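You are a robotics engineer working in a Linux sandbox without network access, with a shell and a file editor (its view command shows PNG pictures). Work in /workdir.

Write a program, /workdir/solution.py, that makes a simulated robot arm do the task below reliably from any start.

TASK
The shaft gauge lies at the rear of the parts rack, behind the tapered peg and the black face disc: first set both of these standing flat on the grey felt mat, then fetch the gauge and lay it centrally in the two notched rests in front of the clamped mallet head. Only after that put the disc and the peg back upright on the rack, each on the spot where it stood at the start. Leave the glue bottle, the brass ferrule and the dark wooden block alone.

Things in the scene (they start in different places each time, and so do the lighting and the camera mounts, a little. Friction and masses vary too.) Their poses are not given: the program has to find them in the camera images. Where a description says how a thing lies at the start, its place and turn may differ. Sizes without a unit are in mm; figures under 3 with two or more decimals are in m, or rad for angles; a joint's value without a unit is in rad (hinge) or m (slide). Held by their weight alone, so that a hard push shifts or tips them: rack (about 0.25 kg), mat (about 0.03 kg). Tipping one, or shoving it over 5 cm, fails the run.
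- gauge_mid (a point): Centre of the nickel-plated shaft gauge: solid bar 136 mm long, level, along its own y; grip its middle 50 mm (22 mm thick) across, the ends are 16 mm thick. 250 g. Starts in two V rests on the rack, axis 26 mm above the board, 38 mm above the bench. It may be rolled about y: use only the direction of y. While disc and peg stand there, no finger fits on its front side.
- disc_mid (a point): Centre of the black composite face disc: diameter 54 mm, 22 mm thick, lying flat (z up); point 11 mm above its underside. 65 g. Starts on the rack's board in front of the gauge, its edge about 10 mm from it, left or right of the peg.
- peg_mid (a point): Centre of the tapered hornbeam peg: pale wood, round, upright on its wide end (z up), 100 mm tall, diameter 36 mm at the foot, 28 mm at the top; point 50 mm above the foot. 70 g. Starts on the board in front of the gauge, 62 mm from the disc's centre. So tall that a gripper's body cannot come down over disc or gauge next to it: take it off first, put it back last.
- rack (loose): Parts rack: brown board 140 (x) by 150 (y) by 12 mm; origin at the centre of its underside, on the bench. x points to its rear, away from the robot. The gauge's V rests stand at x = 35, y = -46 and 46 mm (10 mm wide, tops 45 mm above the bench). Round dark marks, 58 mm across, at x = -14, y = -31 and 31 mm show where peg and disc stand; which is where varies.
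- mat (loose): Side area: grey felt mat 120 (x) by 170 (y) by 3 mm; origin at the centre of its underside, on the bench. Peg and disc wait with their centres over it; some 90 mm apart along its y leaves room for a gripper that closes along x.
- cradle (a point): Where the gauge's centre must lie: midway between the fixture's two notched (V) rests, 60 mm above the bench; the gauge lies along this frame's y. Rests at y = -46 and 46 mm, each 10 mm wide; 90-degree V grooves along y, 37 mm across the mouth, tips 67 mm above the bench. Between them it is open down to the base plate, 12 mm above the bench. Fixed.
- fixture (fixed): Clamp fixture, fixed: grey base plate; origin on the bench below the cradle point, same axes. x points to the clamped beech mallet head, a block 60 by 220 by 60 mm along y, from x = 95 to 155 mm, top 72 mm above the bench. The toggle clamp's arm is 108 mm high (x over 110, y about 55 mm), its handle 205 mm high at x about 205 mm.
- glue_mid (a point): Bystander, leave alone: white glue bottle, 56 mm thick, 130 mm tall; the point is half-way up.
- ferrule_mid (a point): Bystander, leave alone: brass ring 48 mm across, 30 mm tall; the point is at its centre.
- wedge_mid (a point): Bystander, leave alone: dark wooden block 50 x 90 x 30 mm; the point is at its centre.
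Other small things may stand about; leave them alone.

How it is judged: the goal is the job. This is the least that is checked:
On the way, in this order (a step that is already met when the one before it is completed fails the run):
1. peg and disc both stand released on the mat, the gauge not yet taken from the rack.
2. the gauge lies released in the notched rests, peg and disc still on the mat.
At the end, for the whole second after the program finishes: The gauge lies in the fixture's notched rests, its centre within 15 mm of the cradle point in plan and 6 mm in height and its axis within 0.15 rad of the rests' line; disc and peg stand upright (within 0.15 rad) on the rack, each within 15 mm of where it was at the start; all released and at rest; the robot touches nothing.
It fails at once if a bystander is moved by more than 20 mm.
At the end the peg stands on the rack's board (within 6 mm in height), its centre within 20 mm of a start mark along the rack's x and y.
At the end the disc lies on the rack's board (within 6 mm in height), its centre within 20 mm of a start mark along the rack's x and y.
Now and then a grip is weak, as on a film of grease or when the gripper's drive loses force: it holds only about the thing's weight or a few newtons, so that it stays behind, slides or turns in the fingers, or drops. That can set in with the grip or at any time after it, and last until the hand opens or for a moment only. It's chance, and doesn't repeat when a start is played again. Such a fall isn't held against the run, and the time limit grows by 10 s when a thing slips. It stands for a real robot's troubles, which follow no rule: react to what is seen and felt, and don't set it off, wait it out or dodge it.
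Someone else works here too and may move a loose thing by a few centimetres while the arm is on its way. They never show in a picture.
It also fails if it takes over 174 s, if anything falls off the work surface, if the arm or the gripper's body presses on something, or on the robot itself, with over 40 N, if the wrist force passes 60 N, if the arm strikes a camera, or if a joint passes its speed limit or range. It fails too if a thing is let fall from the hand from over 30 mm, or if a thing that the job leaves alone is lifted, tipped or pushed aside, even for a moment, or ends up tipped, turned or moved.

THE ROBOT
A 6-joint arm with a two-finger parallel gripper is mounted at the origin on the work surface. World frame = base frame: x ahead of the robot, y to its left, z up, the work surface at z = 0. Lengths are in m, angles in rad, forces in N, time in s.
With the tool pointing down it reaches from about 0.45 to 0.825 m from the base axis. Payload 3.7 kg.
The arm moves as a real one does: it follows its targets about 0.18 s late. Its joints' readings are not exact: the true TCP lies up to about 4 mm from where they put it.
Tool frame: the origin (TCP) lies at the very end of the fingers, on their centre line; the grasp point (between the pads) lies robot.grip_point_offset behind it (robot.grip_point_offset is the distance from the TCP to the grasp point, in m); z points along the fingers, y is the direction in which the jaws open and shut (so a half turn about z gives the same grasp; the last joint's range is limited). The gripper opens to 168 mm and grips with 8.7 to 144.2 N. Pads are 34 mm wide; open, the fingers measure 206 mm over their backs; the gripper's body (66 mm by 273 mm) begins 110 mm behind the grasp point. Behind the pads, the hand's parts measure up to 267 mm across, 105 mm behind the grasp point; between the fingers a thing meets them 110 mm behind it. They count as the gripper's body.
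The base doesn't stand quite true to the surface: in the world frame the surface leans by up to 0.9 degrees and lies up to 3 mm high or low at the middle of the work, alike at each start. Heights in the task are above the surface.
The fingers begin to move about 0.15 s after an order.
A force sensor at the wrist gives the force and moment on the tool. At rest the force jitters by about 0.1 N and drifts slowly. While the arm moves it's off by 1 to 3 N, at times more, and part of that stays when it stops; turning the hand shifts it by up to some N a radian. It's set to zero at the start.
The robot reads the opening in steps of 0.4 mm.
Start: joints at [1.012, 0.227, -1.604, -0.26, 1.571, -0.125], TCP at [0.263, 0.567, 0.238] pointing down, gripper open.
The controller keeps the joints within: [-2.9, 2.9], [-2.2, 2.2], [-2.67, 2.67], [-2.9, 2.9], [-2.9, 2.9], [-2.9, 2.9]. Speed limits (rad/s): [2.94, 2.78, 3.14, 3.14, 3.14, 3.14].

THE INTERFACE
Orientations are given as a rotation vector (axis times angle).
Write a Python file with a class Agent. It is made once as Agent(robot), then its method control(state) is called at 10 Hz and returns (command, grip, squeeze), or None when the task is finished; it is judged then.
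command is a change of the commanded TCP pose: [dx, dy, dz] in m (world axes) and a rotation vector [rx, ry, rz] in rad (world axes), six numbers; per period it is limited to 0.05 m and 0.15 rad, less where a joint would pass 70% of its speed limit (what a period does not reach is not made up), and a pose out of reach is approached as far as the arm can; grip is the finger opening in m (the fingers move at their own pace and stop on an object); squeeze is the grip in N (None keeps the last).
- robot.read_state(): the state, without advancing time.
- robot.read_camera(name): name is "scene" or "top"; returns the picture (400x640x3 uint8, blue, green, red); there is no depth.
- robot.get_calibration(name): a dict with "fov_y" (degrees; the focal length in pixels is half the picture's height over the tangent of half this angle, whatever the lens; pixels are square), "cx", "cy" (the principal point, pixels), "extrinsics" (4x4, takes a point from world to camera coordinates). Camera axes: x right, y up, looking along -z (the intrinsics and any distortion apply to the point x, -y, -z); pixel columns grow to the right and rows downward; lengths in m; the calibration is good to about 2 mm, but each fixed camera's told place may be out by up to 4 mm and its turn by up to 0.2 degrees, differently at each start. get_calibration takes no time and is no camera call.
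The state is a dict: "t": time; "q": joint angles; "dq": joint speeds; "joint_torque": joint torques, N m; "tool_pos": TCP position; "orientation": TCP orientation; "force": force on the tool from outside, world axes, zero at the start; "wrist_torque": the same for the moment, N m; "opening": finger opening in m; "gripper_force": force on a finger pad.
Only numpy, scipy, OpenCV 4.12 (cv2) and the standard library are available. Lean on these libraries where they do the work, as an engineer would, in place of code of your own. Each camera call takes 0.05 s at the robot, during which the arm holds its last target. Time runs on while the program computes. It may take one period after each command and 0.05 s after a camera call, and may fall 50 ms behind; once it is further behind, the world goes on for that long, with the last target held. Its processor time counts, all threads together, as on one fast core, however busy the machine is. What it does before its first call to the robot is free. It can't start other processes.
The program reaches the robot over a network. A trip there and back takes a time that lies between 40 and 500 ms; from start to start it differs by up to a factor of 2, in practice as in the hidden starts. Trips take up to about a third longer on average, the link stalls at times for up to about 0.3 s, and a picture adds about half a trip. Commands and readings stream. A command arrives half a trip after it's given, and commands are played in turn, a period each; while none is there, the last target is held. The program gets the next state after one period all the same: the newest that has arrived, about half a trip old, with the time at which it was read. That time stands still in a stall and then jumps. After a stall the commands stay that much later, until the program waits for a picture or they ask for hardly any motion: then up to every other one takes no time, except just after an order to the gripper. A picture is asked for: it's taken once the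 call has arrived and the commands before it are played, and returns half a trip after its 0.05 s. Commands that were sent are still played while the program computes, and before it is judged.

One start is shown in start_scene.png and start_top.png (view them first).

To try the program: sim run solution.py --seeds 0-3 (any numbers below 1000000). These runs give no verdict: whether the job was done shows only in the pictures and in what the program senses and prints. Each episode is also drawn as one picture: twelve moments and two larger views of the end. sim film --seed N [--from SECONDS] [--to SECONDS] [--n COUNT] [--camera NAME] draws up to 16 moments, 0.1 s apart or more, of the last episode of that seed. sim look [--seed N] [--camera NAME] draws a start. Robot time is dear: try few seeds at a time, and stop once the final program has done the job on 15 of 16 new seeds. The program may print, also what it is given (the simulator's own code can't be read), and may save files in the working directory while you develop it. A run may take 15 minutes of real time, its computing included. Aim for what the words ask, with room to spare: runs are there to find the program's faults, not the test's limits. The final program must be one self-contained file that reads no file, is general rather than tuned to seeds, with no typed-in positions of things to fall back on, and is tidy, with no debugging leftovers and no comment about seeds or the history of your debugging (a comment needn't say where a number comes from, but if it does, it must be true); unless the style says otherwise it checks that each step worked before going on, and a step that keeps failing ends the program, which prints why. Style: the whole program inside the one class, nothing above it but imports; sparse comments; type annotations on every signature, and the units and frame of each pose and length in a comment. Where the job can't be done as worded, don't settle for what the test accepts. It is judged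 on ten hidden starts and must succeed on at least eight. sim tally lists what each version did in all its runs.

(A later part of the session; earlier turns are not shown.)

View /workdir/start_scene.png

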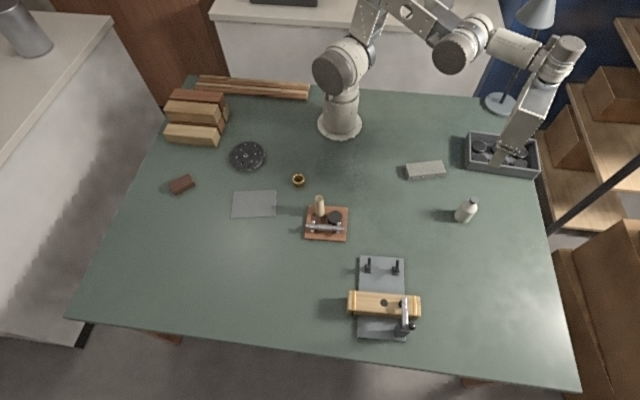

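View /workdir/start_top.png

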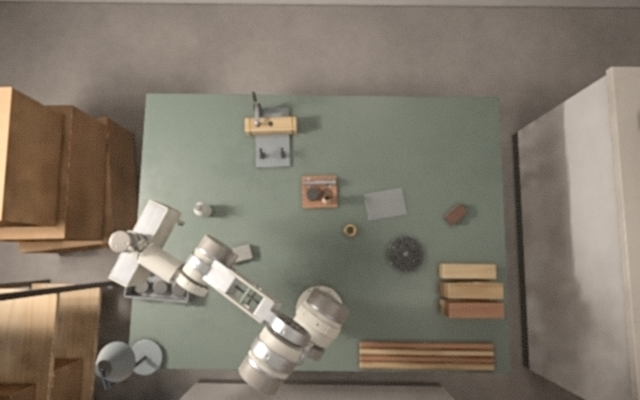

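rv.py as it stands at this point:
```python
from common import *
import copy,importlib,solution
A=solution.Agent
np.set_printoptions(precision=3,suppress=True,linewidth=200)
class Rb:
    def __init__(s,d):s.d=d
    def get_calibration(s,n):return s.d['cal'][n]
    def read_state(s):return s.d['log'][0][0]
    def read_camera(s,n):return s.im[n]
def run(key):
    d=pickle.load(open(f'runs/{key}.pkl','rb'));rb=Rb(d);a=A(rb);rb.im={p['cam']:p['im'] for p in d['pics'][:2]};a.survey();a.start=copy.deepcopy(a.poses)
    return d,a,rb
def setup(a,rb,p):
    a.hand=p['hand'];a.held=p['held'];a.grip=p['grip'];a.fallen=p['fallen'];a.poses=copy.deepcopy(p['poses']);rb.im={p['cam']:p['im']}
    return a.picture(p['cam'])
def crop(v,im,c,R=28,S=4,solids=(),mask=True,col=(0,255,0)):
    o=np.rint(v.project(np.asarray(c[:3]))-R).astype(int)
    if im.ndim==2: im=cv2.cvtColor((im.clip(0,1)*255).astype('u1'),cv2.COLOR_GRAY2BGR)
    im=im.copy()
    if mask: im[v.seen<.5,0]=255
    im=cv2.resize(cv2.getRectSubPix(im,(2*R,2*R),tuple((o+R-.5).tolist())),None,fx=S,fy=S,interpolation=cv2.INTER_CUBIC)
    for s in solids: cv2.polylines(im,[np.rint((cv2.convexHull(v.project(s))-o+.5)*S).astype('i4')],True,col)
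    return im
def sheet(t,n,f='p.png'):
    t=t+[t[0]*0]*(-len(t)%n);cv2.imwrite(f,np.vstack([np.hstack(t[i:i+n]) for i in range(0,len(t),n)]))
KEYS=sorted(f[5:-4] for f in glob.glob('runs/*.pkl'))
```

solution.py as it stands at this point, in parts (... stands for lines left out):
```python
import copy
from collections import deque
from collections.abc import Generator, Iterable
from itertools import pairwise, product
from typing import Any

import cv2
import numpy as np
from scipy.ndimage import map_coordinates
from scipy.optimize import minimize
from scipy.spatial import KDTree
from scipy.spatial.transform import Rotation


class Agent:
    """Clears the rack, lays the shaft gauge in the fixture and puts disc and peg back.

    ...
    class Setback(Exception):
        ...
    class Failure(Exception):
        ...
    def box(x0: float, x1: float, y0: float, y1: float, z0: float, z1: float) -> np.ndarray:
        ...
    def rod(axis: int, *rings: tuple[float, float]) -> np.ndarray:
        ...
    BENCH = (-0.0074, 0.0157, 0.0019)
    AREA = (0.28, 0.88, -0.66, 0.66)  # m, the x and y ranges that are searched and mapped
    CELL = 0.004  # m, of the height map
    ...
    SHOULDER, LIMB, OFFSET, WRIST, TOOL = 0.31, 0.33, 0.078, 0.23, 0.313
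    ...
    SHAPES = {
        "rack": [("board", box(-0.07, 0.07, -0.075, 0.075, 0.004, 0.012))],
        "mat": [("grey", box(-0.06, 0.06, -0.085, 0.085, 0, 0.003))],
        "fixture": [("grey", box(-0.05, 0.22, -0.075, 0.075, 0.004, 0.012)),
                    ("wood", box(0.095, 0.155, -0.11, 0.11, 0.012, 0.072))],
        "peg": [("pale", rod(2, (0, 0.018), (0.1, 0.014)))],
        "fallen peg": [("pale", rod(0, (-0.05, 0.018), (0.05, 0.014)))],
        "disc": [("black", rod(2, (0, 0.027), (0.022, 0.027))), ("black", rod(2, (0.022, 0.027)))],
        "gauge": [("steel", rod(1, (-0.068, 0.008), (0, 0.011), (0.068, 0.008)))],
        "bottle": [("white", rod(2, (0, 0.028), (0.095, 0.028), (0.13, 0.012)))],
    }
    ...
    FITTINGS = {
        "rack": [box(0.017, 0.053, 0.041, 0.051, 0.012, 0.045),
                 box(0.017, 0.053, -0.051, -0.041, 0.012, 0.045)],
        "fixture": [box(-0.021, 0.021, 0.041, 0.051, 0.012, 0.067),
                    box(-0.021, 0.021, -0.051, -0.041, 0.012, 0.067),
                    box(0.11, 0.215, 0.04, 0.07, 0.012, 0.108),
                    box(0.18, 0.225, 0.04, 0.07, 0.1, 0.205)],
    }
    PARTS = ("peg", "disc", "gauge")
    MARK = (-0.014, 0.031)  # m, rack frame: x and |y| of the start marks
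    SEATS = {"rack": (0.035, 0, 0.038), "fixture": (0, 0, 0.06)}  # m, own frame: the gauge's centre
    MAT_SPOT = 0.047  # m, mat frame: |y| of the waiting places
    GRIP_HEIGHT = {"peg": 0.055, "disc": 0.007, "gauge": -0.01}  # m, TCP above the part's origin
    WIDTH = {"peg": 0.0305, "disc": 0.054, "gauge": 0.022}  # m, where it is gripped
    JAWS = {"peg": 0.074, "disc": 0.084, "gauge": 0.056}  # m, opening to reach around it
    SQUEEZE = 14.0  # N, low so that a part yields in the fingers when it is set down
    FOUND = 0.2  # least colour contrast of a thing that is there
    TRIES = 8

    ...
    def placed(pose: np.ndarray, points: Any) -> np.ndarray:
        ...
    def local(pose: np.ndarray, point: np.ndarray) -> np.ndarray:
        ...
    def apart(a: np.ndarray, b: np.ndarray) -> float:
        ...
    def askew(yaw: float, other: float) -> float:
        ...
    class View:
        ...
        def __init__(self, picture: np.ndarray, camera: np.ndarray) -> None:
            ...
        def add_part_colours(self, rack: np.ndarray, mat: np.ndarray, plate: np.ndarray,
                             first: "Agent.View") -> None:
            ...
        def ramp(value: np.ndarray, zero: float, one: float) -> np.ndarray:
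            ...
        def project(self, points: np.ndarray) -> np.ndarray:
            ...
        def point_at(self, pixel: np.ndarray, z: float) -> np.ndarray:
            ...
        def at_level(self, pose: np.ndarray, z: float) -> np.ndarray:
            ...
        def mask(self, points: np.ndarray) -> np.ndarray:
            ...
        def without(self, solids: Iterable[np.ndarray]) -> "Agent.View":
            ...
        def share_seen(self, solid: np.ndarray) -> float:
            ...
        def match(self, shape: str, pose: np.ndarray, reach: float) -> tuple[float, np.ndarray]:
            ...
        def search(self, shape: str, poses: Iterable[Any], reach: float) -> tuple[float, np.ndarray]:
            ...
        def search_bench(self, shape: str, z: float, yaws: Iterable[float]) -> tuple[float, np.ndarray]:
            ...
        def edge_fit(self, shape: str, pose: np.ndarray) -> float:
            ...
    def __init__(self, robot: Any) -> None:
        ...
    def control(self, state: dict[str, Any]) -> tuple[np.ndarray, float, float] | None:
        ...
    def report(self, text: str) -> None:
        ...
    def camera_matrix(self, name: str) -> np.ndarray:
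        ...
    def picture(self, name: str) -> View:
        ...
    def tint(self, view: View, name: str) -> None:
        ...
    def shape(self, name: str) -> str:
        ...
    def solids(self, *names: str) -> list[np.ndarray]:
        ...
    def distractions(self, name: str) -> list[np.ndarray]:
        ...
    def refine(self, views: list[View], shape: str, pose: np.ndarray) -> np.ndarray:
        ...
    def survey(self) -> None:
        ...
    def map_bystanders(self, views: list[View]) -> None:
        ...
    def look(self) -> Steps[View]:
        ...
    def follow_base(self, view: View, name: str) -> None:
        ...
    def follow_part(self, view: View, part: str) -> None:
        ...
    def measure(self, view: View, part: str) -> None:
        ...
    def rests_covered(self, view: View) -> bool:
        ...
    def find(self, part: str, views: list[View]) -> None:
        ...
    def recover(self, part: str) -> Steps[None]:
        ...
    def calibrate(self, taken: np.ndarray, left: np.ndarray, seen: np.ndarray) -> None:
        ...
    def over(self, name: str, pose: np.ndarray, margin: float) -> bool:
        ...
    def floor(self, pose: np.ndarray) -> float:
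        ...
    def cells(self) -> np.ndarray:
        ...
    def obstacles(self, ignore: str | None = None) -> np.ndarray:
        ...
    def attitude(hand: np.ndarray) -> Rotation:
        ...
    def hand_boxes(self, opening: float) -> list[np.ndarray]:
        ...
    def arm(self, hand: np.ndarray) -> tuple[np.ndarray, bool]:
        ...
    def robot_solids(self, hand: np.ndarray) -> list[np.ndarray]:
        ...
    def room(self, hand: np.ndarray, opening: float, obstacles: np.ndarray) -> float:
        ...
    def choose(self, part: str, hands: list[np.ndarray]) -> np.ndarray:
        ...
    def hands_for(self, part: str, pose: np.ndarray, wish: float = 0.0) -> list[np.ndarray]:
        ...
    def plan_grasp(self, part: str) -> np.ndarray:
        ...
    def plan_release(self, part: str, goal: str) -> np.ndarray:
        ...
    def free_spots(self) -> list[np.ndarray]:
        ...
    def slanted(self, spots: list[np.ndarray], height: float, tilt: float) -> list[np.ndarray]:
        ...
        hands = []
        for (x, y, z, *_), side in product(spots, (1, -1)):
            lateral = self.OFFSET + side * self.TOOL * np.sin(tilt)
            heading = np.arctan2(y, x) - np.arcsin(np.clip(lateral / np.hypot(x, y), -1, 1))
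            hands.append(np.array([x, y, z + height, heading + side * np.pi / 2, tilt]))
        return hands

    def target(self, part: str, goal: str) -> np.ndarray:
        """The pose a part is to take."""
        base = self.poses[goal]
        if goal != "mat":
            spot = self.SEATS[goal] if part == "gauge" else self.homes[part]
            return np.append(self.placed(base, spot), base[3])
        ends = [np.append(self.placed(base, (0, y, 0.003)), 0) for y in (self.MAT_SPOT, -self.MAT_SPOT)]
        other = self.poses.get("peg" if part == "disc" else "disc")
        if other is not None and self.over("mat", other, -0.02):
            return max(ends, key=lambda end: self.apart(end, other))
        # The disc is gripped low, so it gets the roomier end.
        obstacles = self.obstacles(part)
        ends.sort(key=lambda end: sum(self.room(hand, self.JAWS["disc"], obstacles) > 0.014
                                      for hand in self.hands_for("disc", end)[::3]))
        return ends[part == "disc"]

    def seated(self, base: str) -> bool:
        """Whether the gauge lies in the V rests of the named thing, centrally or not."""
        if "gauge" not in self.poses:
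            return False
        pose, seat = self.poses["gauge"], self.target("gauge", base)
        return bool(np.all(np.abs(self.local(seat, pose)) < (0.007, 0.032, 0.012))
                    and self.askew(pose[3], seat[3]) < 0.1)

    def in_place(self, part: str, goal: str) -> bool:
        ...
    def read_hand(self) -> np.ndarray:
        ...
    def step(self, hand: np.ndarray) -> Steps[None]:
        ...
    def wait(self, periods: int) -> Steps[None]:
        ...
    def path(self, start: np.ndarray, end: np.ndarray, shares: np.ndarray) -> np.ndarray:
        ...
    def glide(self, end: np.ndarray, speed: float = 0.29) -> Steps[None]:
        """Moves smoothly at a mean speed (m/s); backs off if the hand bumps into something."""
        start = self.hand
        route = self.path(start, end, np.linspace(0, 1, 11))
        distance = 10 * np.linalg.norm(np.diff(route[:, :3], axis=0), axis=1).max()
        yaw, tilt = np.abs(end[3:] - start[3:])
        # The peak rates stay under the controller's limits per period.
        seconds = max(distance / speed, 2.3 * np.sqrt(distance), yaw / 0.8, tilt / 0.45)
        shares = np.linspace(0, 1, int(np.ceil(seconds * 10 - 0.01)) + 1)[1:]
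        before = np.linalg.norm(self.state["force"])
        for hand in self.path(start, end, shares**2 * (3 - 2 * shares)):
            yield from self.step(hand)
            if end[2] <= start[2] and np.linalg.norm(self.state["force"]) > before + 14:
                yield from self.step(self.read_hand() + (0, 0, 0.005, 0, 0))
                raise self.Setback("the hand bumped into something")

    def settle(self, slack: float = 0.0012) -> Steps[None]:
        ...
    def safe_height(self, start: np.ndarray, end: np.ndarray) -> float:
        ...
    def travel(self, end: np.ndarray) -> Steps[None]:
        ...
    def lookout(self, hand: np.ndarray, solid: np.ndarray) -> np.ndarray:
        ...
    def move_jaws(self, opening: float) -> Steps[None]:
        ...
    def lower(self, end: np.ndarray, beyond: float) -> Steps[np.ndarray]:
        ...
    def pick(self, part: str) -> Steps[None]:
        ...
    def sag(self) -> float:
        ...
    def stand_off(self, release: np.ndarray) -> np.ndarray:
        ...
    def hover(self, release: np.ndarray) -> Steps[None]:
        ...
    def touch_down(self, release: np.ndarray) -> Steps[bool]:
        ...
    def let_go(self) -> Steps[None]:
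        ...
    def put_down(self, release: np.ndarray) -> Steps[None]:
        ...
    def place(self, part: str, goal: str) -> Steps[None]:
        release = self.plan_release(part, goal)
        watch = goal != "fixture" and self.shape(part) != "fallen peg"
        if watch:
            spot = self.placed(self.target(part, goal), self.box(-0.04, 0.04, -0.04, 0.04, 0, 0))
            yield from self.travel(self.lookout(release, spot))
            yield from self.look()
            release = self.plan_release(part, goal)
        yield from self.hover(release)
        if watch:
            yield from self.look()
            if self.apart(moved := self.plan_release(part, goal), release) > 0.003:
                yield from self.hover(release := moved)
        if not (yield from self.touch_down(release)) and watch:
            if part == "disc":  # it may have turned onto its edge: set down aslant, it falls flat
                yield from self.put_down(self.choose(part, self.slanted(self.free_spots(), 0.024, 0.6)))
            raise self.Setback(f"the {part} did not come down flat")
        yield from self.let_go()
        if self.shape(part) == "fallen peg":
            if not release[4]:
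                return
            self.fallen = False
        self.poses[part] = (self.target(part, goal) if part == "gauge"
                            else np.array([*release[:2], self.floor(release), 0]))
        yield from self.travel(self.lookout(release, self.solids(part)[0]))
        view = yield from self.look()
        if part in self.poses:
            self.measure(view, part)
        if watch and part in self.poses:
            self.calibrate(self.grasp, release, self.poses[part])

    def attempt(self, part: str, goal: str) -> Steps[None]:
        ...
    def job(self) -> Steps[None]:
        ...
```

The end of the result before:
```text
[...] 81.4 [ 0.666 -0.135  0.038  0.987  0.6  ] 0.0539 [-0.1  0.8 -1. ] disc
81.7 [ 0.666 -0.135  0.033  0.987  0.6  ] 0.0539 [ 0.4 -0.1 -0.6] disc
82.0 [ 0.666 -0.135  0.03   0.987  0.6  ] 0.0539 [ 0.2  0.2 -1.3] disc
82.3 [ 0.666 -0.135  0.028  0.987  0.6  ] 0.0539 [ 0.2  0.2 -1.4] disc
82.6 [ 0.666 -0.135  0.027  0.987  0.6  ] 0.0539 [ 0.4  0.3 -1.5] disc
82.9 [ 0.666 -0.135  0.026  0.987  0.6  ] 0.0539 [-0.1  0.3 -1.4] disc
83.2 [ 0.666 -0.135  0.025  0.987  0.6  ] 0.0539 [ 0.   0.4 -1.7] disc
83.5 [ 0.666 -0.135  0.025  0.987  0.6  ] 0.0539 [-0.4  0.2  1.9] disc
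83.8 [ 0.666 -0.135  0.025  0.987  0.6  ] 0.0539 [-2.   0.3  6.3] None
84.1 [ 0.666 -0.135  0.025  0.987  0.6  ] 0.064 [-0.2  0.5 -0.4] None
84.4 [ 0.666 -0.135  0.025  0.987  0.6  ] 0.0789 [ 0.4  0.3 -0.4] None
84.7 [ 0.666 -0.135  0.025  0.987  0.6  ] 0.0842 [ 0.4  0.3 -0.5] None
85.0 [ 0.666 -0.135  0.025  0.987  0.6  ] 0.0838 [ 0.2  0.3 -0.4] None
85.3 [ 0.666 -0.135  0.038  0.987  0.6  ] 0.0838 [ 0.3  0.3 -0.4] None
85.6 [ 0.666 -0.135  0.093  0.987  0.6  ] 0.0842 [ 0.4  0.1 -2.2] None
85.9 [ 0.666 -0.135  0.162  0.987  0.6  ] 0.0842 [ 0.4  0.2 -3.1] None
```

```bash
cd /workdir && python3 - <<'E'
exec(open('ed.py').read())
rep('''            if part == "disc":  # it may have turned onto its edge: set down aslant, it falls flat
                yield from self.put_down(self.choose(part, self.slanted(self.free_spots(), 0.024, 0.6)))
''','''            if part == "disc":  # a V rest may have turned it in the fingers: tilted back, it falls flat
                tilt = -np.copysign(0.6, np.cos(release[3] - self.poses["rack"][3]))
                yield from self.put_down(self.choose(part, self.slanted(self.free_spots(), 0.024, tilt)))
''')
save()
E
python3 mkdbg.py dbg.py x4.py; sim run dbg.py --seeds 4
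```

```text
seed 4: ran (137.48 s, 2.78 s of it while the program computed)
  peaks (forces smoothed over 0.04 s; joint_speed as a share of its limit): {'wrist_N': 24.21, 'joint_speed': 0.56}
  printed:
    key 33601
       {'fixture': [0.477, 0.115, 0.0, -0.007], 'rack': [0.522, 0.339, 0.0, -0.475], 'mat': [0.47, -0.315, 0.0, -0.162], 'bottle': [0.431, 0.536, 0.0, 0.0]} {'peg': [-13.2, -28.4], 'disc': [-10.9, 31.8]} [ 0.6754 -1.4054 -7.4   ]
    0.0 s: taking the peg to the mat
       touch [-1.9  1.3  5.9] dz -0.0 width 30.3
       miss [-0.3 -1.2] yaws 0.05 -1.52 origin [ 1.1 -0.8]
    21.2 s: taking the disc to the mat
       touch [-1.2  1.3  6.8] dz 0.6 width 53.5
       miss [ 4.5 -1.4] yaws -0.61 -0.08 origin [ 0.7 -1.3]
    42.0 s: taking the gauge to the fixture
       touch [ 1.9 -0.2  3.3] dz 2.5 width 21.7
       touch [-1.7 -1.2  5.6] dz 0.2 width 21.7
       axial 2
    60.8 s: taking the disc to the rack
       standoff disc [-12.4   0.7]
       TEST: aim at the rest tip
       touch [-1.9 -2.4  8.4] dz 10.0 width 53.5
       touch [0. 0. 0.] dz -8.0 width 53.9
    88.0 s: the disc did not come down flat
    88.7 s: looking for the disc
    95.0 s: found the disc at [ 0.666 -0.132  0.     0.   ]
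    95.0 s: taking the disc to the rack
       standoff disc [-12.3   1.3]
       touch [-1.1 -0.8  5. ] dz 0.5 width 53.5
       touch [-0.9 -0.1  4. ] dz 0.4 width 53.5
       miss [0.3 0.7] yaws 0.01 0.01 origin [ 0.8 -1.6]
    117.1 s: taking the peg to the rack
       touch [-0.4 -0.6  3.7] dz -0.1 width 30.3
       miss [-0.1  3. ] yaws 0.01 0.01 origin [ 1.1 -3. ]
    135.8 s: done
    cpu 6.0
     final gauge [0. 2. 0.]
     final disc [0.3 0.7 0. ]
     final peg [-0.1  3.   0. ]
seed 4 drawn, picture: /workdir/pics/film_63_4.png
1 run
```

```bash
cd /workdir && cp solution.py v12.py && sim run solution.py --seeds 200-207
```

```text
seed 200: ran (88.93 s, 1.37 s of it while the program computed)
  peaks (forces smoothed over 0.04 s; joint_speed as a share of its limit): {'wrist_N': 19.1, 'joint_speed': 0.49}
  printed:
    0.0 s: taking the peg to the mat
    20.5 s: taking the disc to the mat
    36.9 s: taking the gauge to the fixture
    55.6 s: taking the disc to the rack
    73.2 s: taking the peg to the rack
    87.3 s: done
seed 201: ran (88.32 s, 1.44 s of it while the program computed)
  peaks (forces smoothed over 0.04 s; joint_speed as a share of its limit): {'wrist_N': 20.86, 'joint_speed': 0.56}
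  printed:
    0.0 s: taking the peg to the mat
    20.7 s: taking the disc to the mat
    35.7 s: taking the gauge to the fixture
    52.2 s: taking the disc to the rack
    71.8 s: taking the peg to the rack
    86.7 s: done
seed 202: ran (88.68 s, 1.61 s of it while the program computed)
  peaks (forces smoothed over 0.04 s; joint_speed as a share of its limit): {'wrist_N': 16.54, 'joint_speed': 0.5}
  printed:
    0.0 s: taking the peg to the mat
    20.3 s: taking the disc to the mat
    36.6 s: taking the gauge to the fixture
    53.5 s: taking the disc to the rack
    72.7 s: taking the peg to the rack
    87.1 s: done
seed 203: stopped at 26.10 s: the force at the wrist passed 60 N (26.1 s, 1.41 s of it while the program computed)
  peaks (forces smoothed over 0.04 s; joint_speed as a share of its limit): {'wrist_N': 60.0, 'joint_speed': 0.54}; upsets: ['mat was moved 23 mm at 14.0 s']
  printed:
    0.0 s: taking the peg to the mat
seed 204: ran (97.3 s, 1.34 s of it while the program computed)
  peaks (forces smoothed over 0.04 s; joint_speed as a share of its limit): {'wrist_N': 20.55, 'joint_speed': 0.51}
  printed:
    0.0 s: taking the peg to the mat
    23.1 s: taking the disc to the mat
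    39.6 s: taking the gauge to the fixture
    58.9 s: taking the disc to the rack
    77.9 s: taking the peg to the rack
    95.8 s: done
seed 205: ran (86.44 s, 1.49 s of it while the program computed)
  peaks (forces smoothed over 0.04 s; joint_speed as a share of its limit): {'wrist_N': 19.5, 'joint_speed': 0.51}; upsets: ['mat was moved 21 mm at 3.7 s']
  printed:
    0.0 s: taking the peg to the mat
    21.3 s: taking the disc to the mat
    36.6 s: taking the gauge to the fixture
    54.1 s: taking the disc to the rack
    71.0 s: taking the peg to the rack
    84.9 s: done
seed 206: ran (113.73 s, 1.77 s of it while the program computed)
  peaks (forces smoothed over 0.04 s; joint_speed as a share of its limit): {'wrist_N': 11.24, 'joint_speed': 0.56}; upsets: ['mat was moved 22 mm at 16.1 s']
  printed:
    0.0 s: taking the peg to the mat
    25.2 s: taking the disc to the mat
    44.2 s: taking the gauge to the fixture
    52.3 s: the gauge slipped from the fingers
    53.2 s: looking for the gauge
    57.7 s: found the gauge at [ 0.595 -0.226  0.038  0.269]
    57.7 s: taking the gauge to the fixture
    74.6 s: taking the disc to the rack
    92.9 s: taking the peg to the rack
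    112.2 s: done
seed 207: ran (85.02 s, 1.65 s of it while the program computed)
  peaks (forces smoothed over 0.04 s; joint_speed as a share of its limit): {'wrist_N': 18.31, 'joint_speed': 0.49}; upsets: ['mat was moved 16 mm at 4.8 s']
  printed:
    0.0 s: taking the peg to the mat
    18.8 s: taking the disc to the mat
    34.3 s: taking the gauge to the fixture
    51.7 s: taking the disc to the rack
    68.4 s: taking the peg to the rack
    83.5 s: done
seed 200 drawn, picture: /workdir/pics/film_71_200.png
seed 201 drawn, picture: /workdir/pics/film_71_201.png
seed 202 drawn, picture: /workdir/pics/film_71_202.png
seed 203 drawn, picture: /workdir/pics/film_71_203.png
seed 204 drawn, picture: /workdir/pics/film_71_204.png
seed 205 drawn, picture: /workdir/pics/film_71_205.png
seed 206 drawn, picture: /workdir/pics/film_71_206.png
seed 207 drawn, picture: /workdir/pics/film_71_207.png
8 run
```

```bash
cd /workdir && sim film --seed 203 --from 12 --to 26.1 --n 16 --camera scene
```

View /workdir/pics/film_71_203.png

```text
picture: /workdir/pics/part_5_203.png
```

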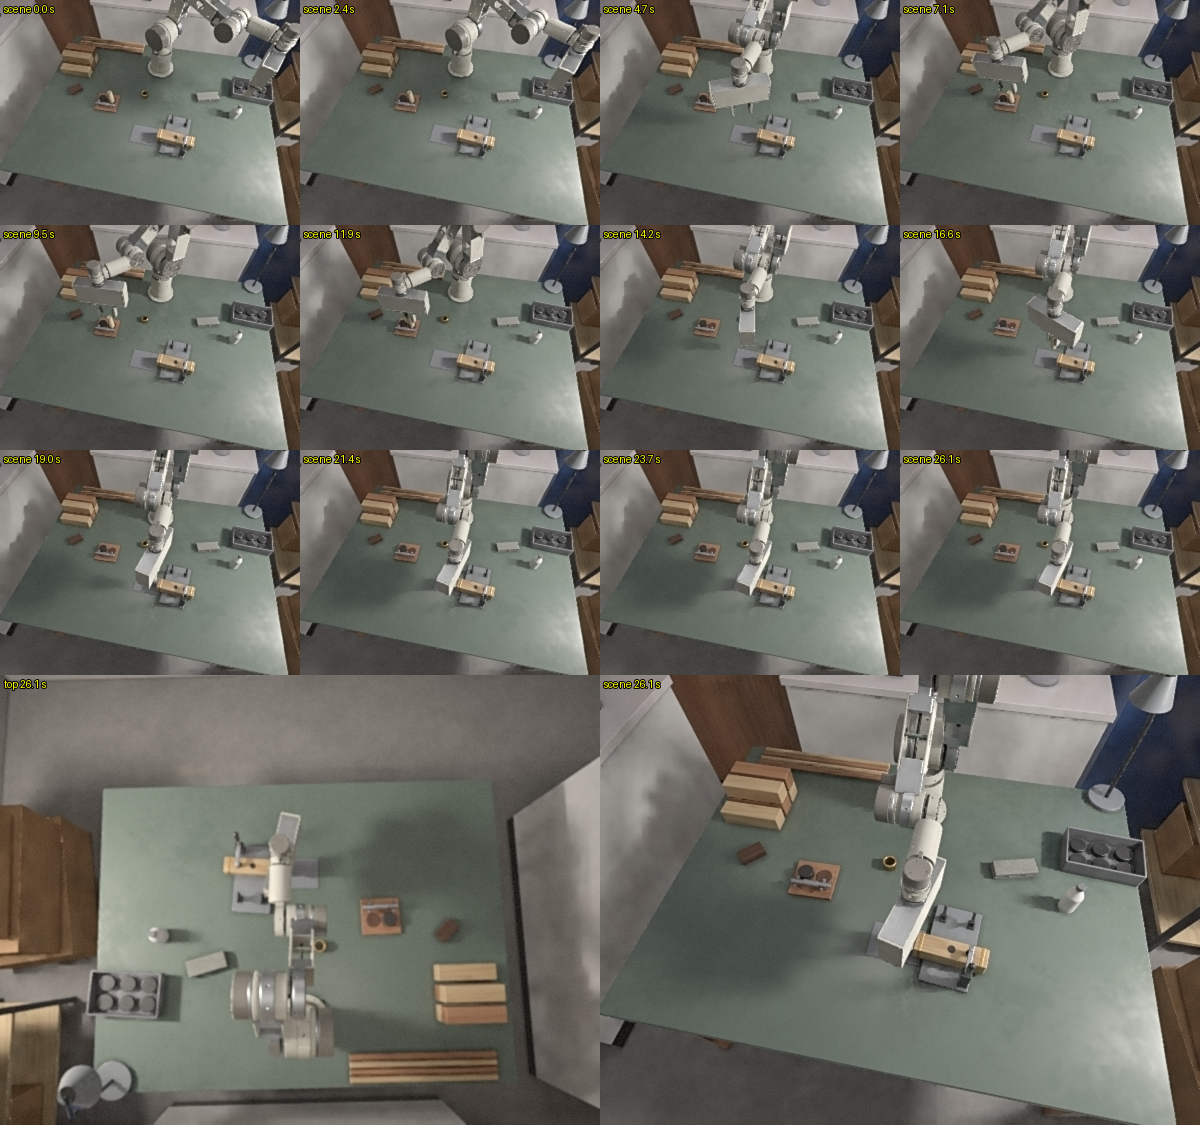

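```bash
cd /workdir && python3 mkdbg.py dbg.py; sim run dbg.py --seeds 203
```

View /workdir/pics/part_5_203.png

```text
seed 203: stopped at 26.12 s: the force at the wrist passed 60 N (26.12 s, 1.53 s of it while the program computed)
  peaks (forces smoothed over 0.04 s; joint_speed as a share of its limit): {'wrist_N': 60.03, 'joint_speed': 0.54}; upsets: ['mat was moved 23 mm at 14.0 s']
  printed:
    key 85479
       {'fixture': [0.472, 0.19, 0.0, -0.085], 'rack': [0.398, -0.316, 0.0, 0.026], 'mat': [0.588, -0.01, 0.0, -0.035], 'bottle': [0.339, 0.549, 0.0, 0.0]} {'peg': [-17.8, 30.5], 'disc': [-7.5, -30.1]} [-0.9346  3.7026 -7.4   ]
    0.0 s: taking the peg to the mat
       14.5 moved mat [-7.4 20.3  0.  21.2] hand [ 0.51  0.02  0.17 -1.54  0.  ]
       touch [-1.1 -0.1  4.8] dz -0.2 width 30.3
seed 203 drawn, picture: /workdir/pics/film_72_203.png
1 run
```

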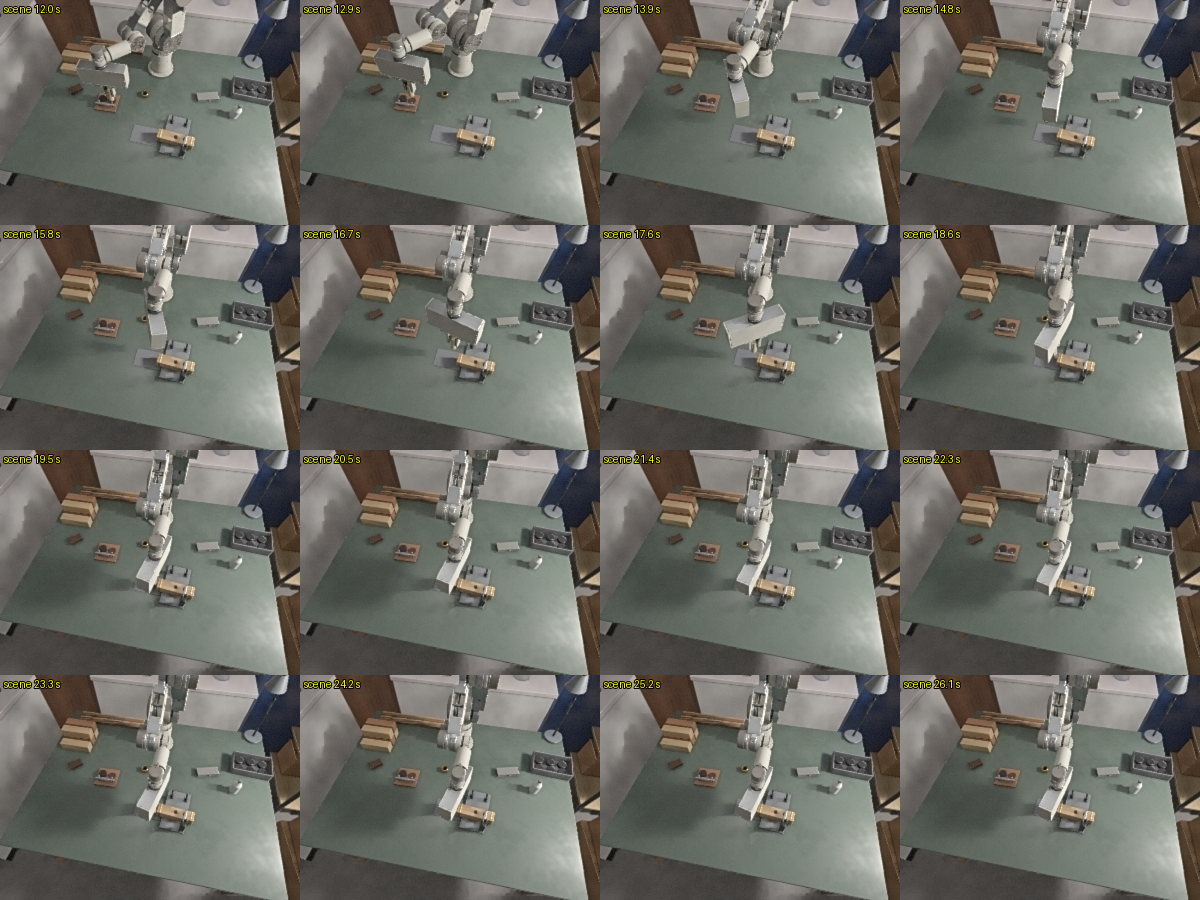

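```bash
cd /workdir && python3 - <<'E'
exec(open('ed.py').read())
rep('''    MAT_SPOT = 0.047  # m, mat frame: |y| of the waiting places
''','''    # m, mat frame: where peg and disc can wait wholly on the mat
    MAT_SPOTS = np.array(list(product((-0.024, 0, 0.024), np.linspace(-0.048, 0.048, 9), [0.003])))
''')
between('''    def target(self''','''    def seated(self''','''    def waiting_place(self, part: str) -> np.ndarray:
        """The point (m) on the mat that leaves most room around this part and for the other one."""
        spots = self.placed(self.poses["mat"], self.MAT_SPOTS)
        obstacles = self.obstacles(part)
        gaps, _ = KDTree(obstacles[obstacles[:, 2] > 0.005, :2]).query(spots[:, :2])
        # The disc is wider and gripped low, so it wants the larger gap (m).
        cramp = {name: np.maximum(wanted - gaps, 0) ** 2 + 0.05 * self.MAT_SPOTS[:, 0] ** 2
                 for name, wanted in (("peg", 0.06), ("disc", 0.078))}
        other = "peg" if part == "disc" else "disc"
        if other in self.poses and self.over("mat", self.poses[other], -0.02):
            return spots[cramp[part].argmin()]
        crowding = np.maximum(0.095 - distance_matrix(spots, spots), 0) ** 2
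        return spots[(cramp[part] + (cramp[other] + crowding).min(axis=1)).argmin()]

    def target(self, part: str, goal: str) -> np.ndarray:
        """The pose a part is to take."""
        if goal == "mat":
            return np.append(self.waiting_place(part), 0)
        base = self.poses[goal]
        return np.append(self.placed(base, self.SEATS[goal] if part == "gauge" else self.homes[part]), base[3])

''')
rep("import KDTree","import KDTree, distance_matrix")
rep("if end[2] <= start[2] and np","if end[2] < start[2] + 0.002 and np")
rep('''        base = self.poses[goal]
        return np.append(self.placed(base, self.SEATS[goal] if part == "gauge" else self.homes[part]), base[3])
''','''        base, spot = self.poses[goal], self.SEATS[goal] if part == "gauge" else self.homes[part]
        return np.append(self.placed(base, spot), base[3])
''')
save()
E
awk 'length>110' solution.py
cat > t_wait.py <<'E'
from rv import *
rng=np.random.default_rng(0)
bad=0;n=0
for k in KEYS:
    try: d,a,rb=run(k)
    except Exception as e: print(k,'ERR',e);continue
    out=[]
    for it in range(6):
        a.poses=copy.deepcopy(a.start);a.held=None;a.doubt=np.eye(2)*.005**2
        if it:
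            t=rng.uniform(0,6.3);dv=np.array([np.cos(t),np.sin(t)])
            if it==1: dv=A.placed(a.poses['fixture'],(.125,0,0))[:2]-a.poses['mat'][:2];dv/=np.linalg.norm(dv)
            a.poses['mat'][:2]+=.035*dv
        res=[]
        try:
            for p in('peg','disc'):
                a.grasp=a.plan_grasp(p);del a.poses[p];a.held=p
                r=a.plan_release(p,'mat');ob=a.obstacles();tall=ob[ob[:,2]>.005]
                res+=[np.linalg.norm(tall[:,:2]-r[:2],axis=1).min()-{'peg':.018,'disc':.027}[p],min(a.room(r,a.JAWS[p],ob),.099)]
                a.poses[p]=np.array([*r[:2],.003,0]);a.held=None
                if it==0: out.append((A.local(a.poses['mat'],r)[:2]*1000).round().astype(int).tolist())
            for p in('disc','peg'): res.append(min(a.room(a.plan_grasp(p),a.JAWS[p],a.obstacles(p)),.099))
        except Exception as e: print(k,it,'EXC',e)
        n+=1
        if min(res)<.012: bad+=1;print(k,it,(np.array(res)*1000).round())
    print(k,out)
print(bad,n)
E
python3 t_wait.py
```

```text
27987 [[0, -48], [0, 48]]
33601 [[0, -48], [0, 48]]
36326 [[0, -48], [0, 48]]
39165 [[0, -48], [0, 48]]
40415 [[0, -48], [0, 48]]
46567 [[0, -48], [0, 48]]
51151 [[0, -48], [0, 48]]
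54755 [[0, -48], [0, 48]]
55973 [[0, -48], [0, 48]]
57939 [[0, -48], [0, 48]]
59905 [[0, -48], [0, 48]]
60024 [[0, -48], [0, 48]]
64883 [[0, -48], [0, 48]]
67626 [[0, -48], [0, 48]]
71620 [[0, -48], [0, 48]]
71949 [[0, 48], [0, -48]]
74835 [[0, -48], [0, 48]]
79402 [[0, 48], [0, -48]]
85479 [[-24, 24], [24, -48]]
97882 [[0, -48], [0, 48]]
0 120
```

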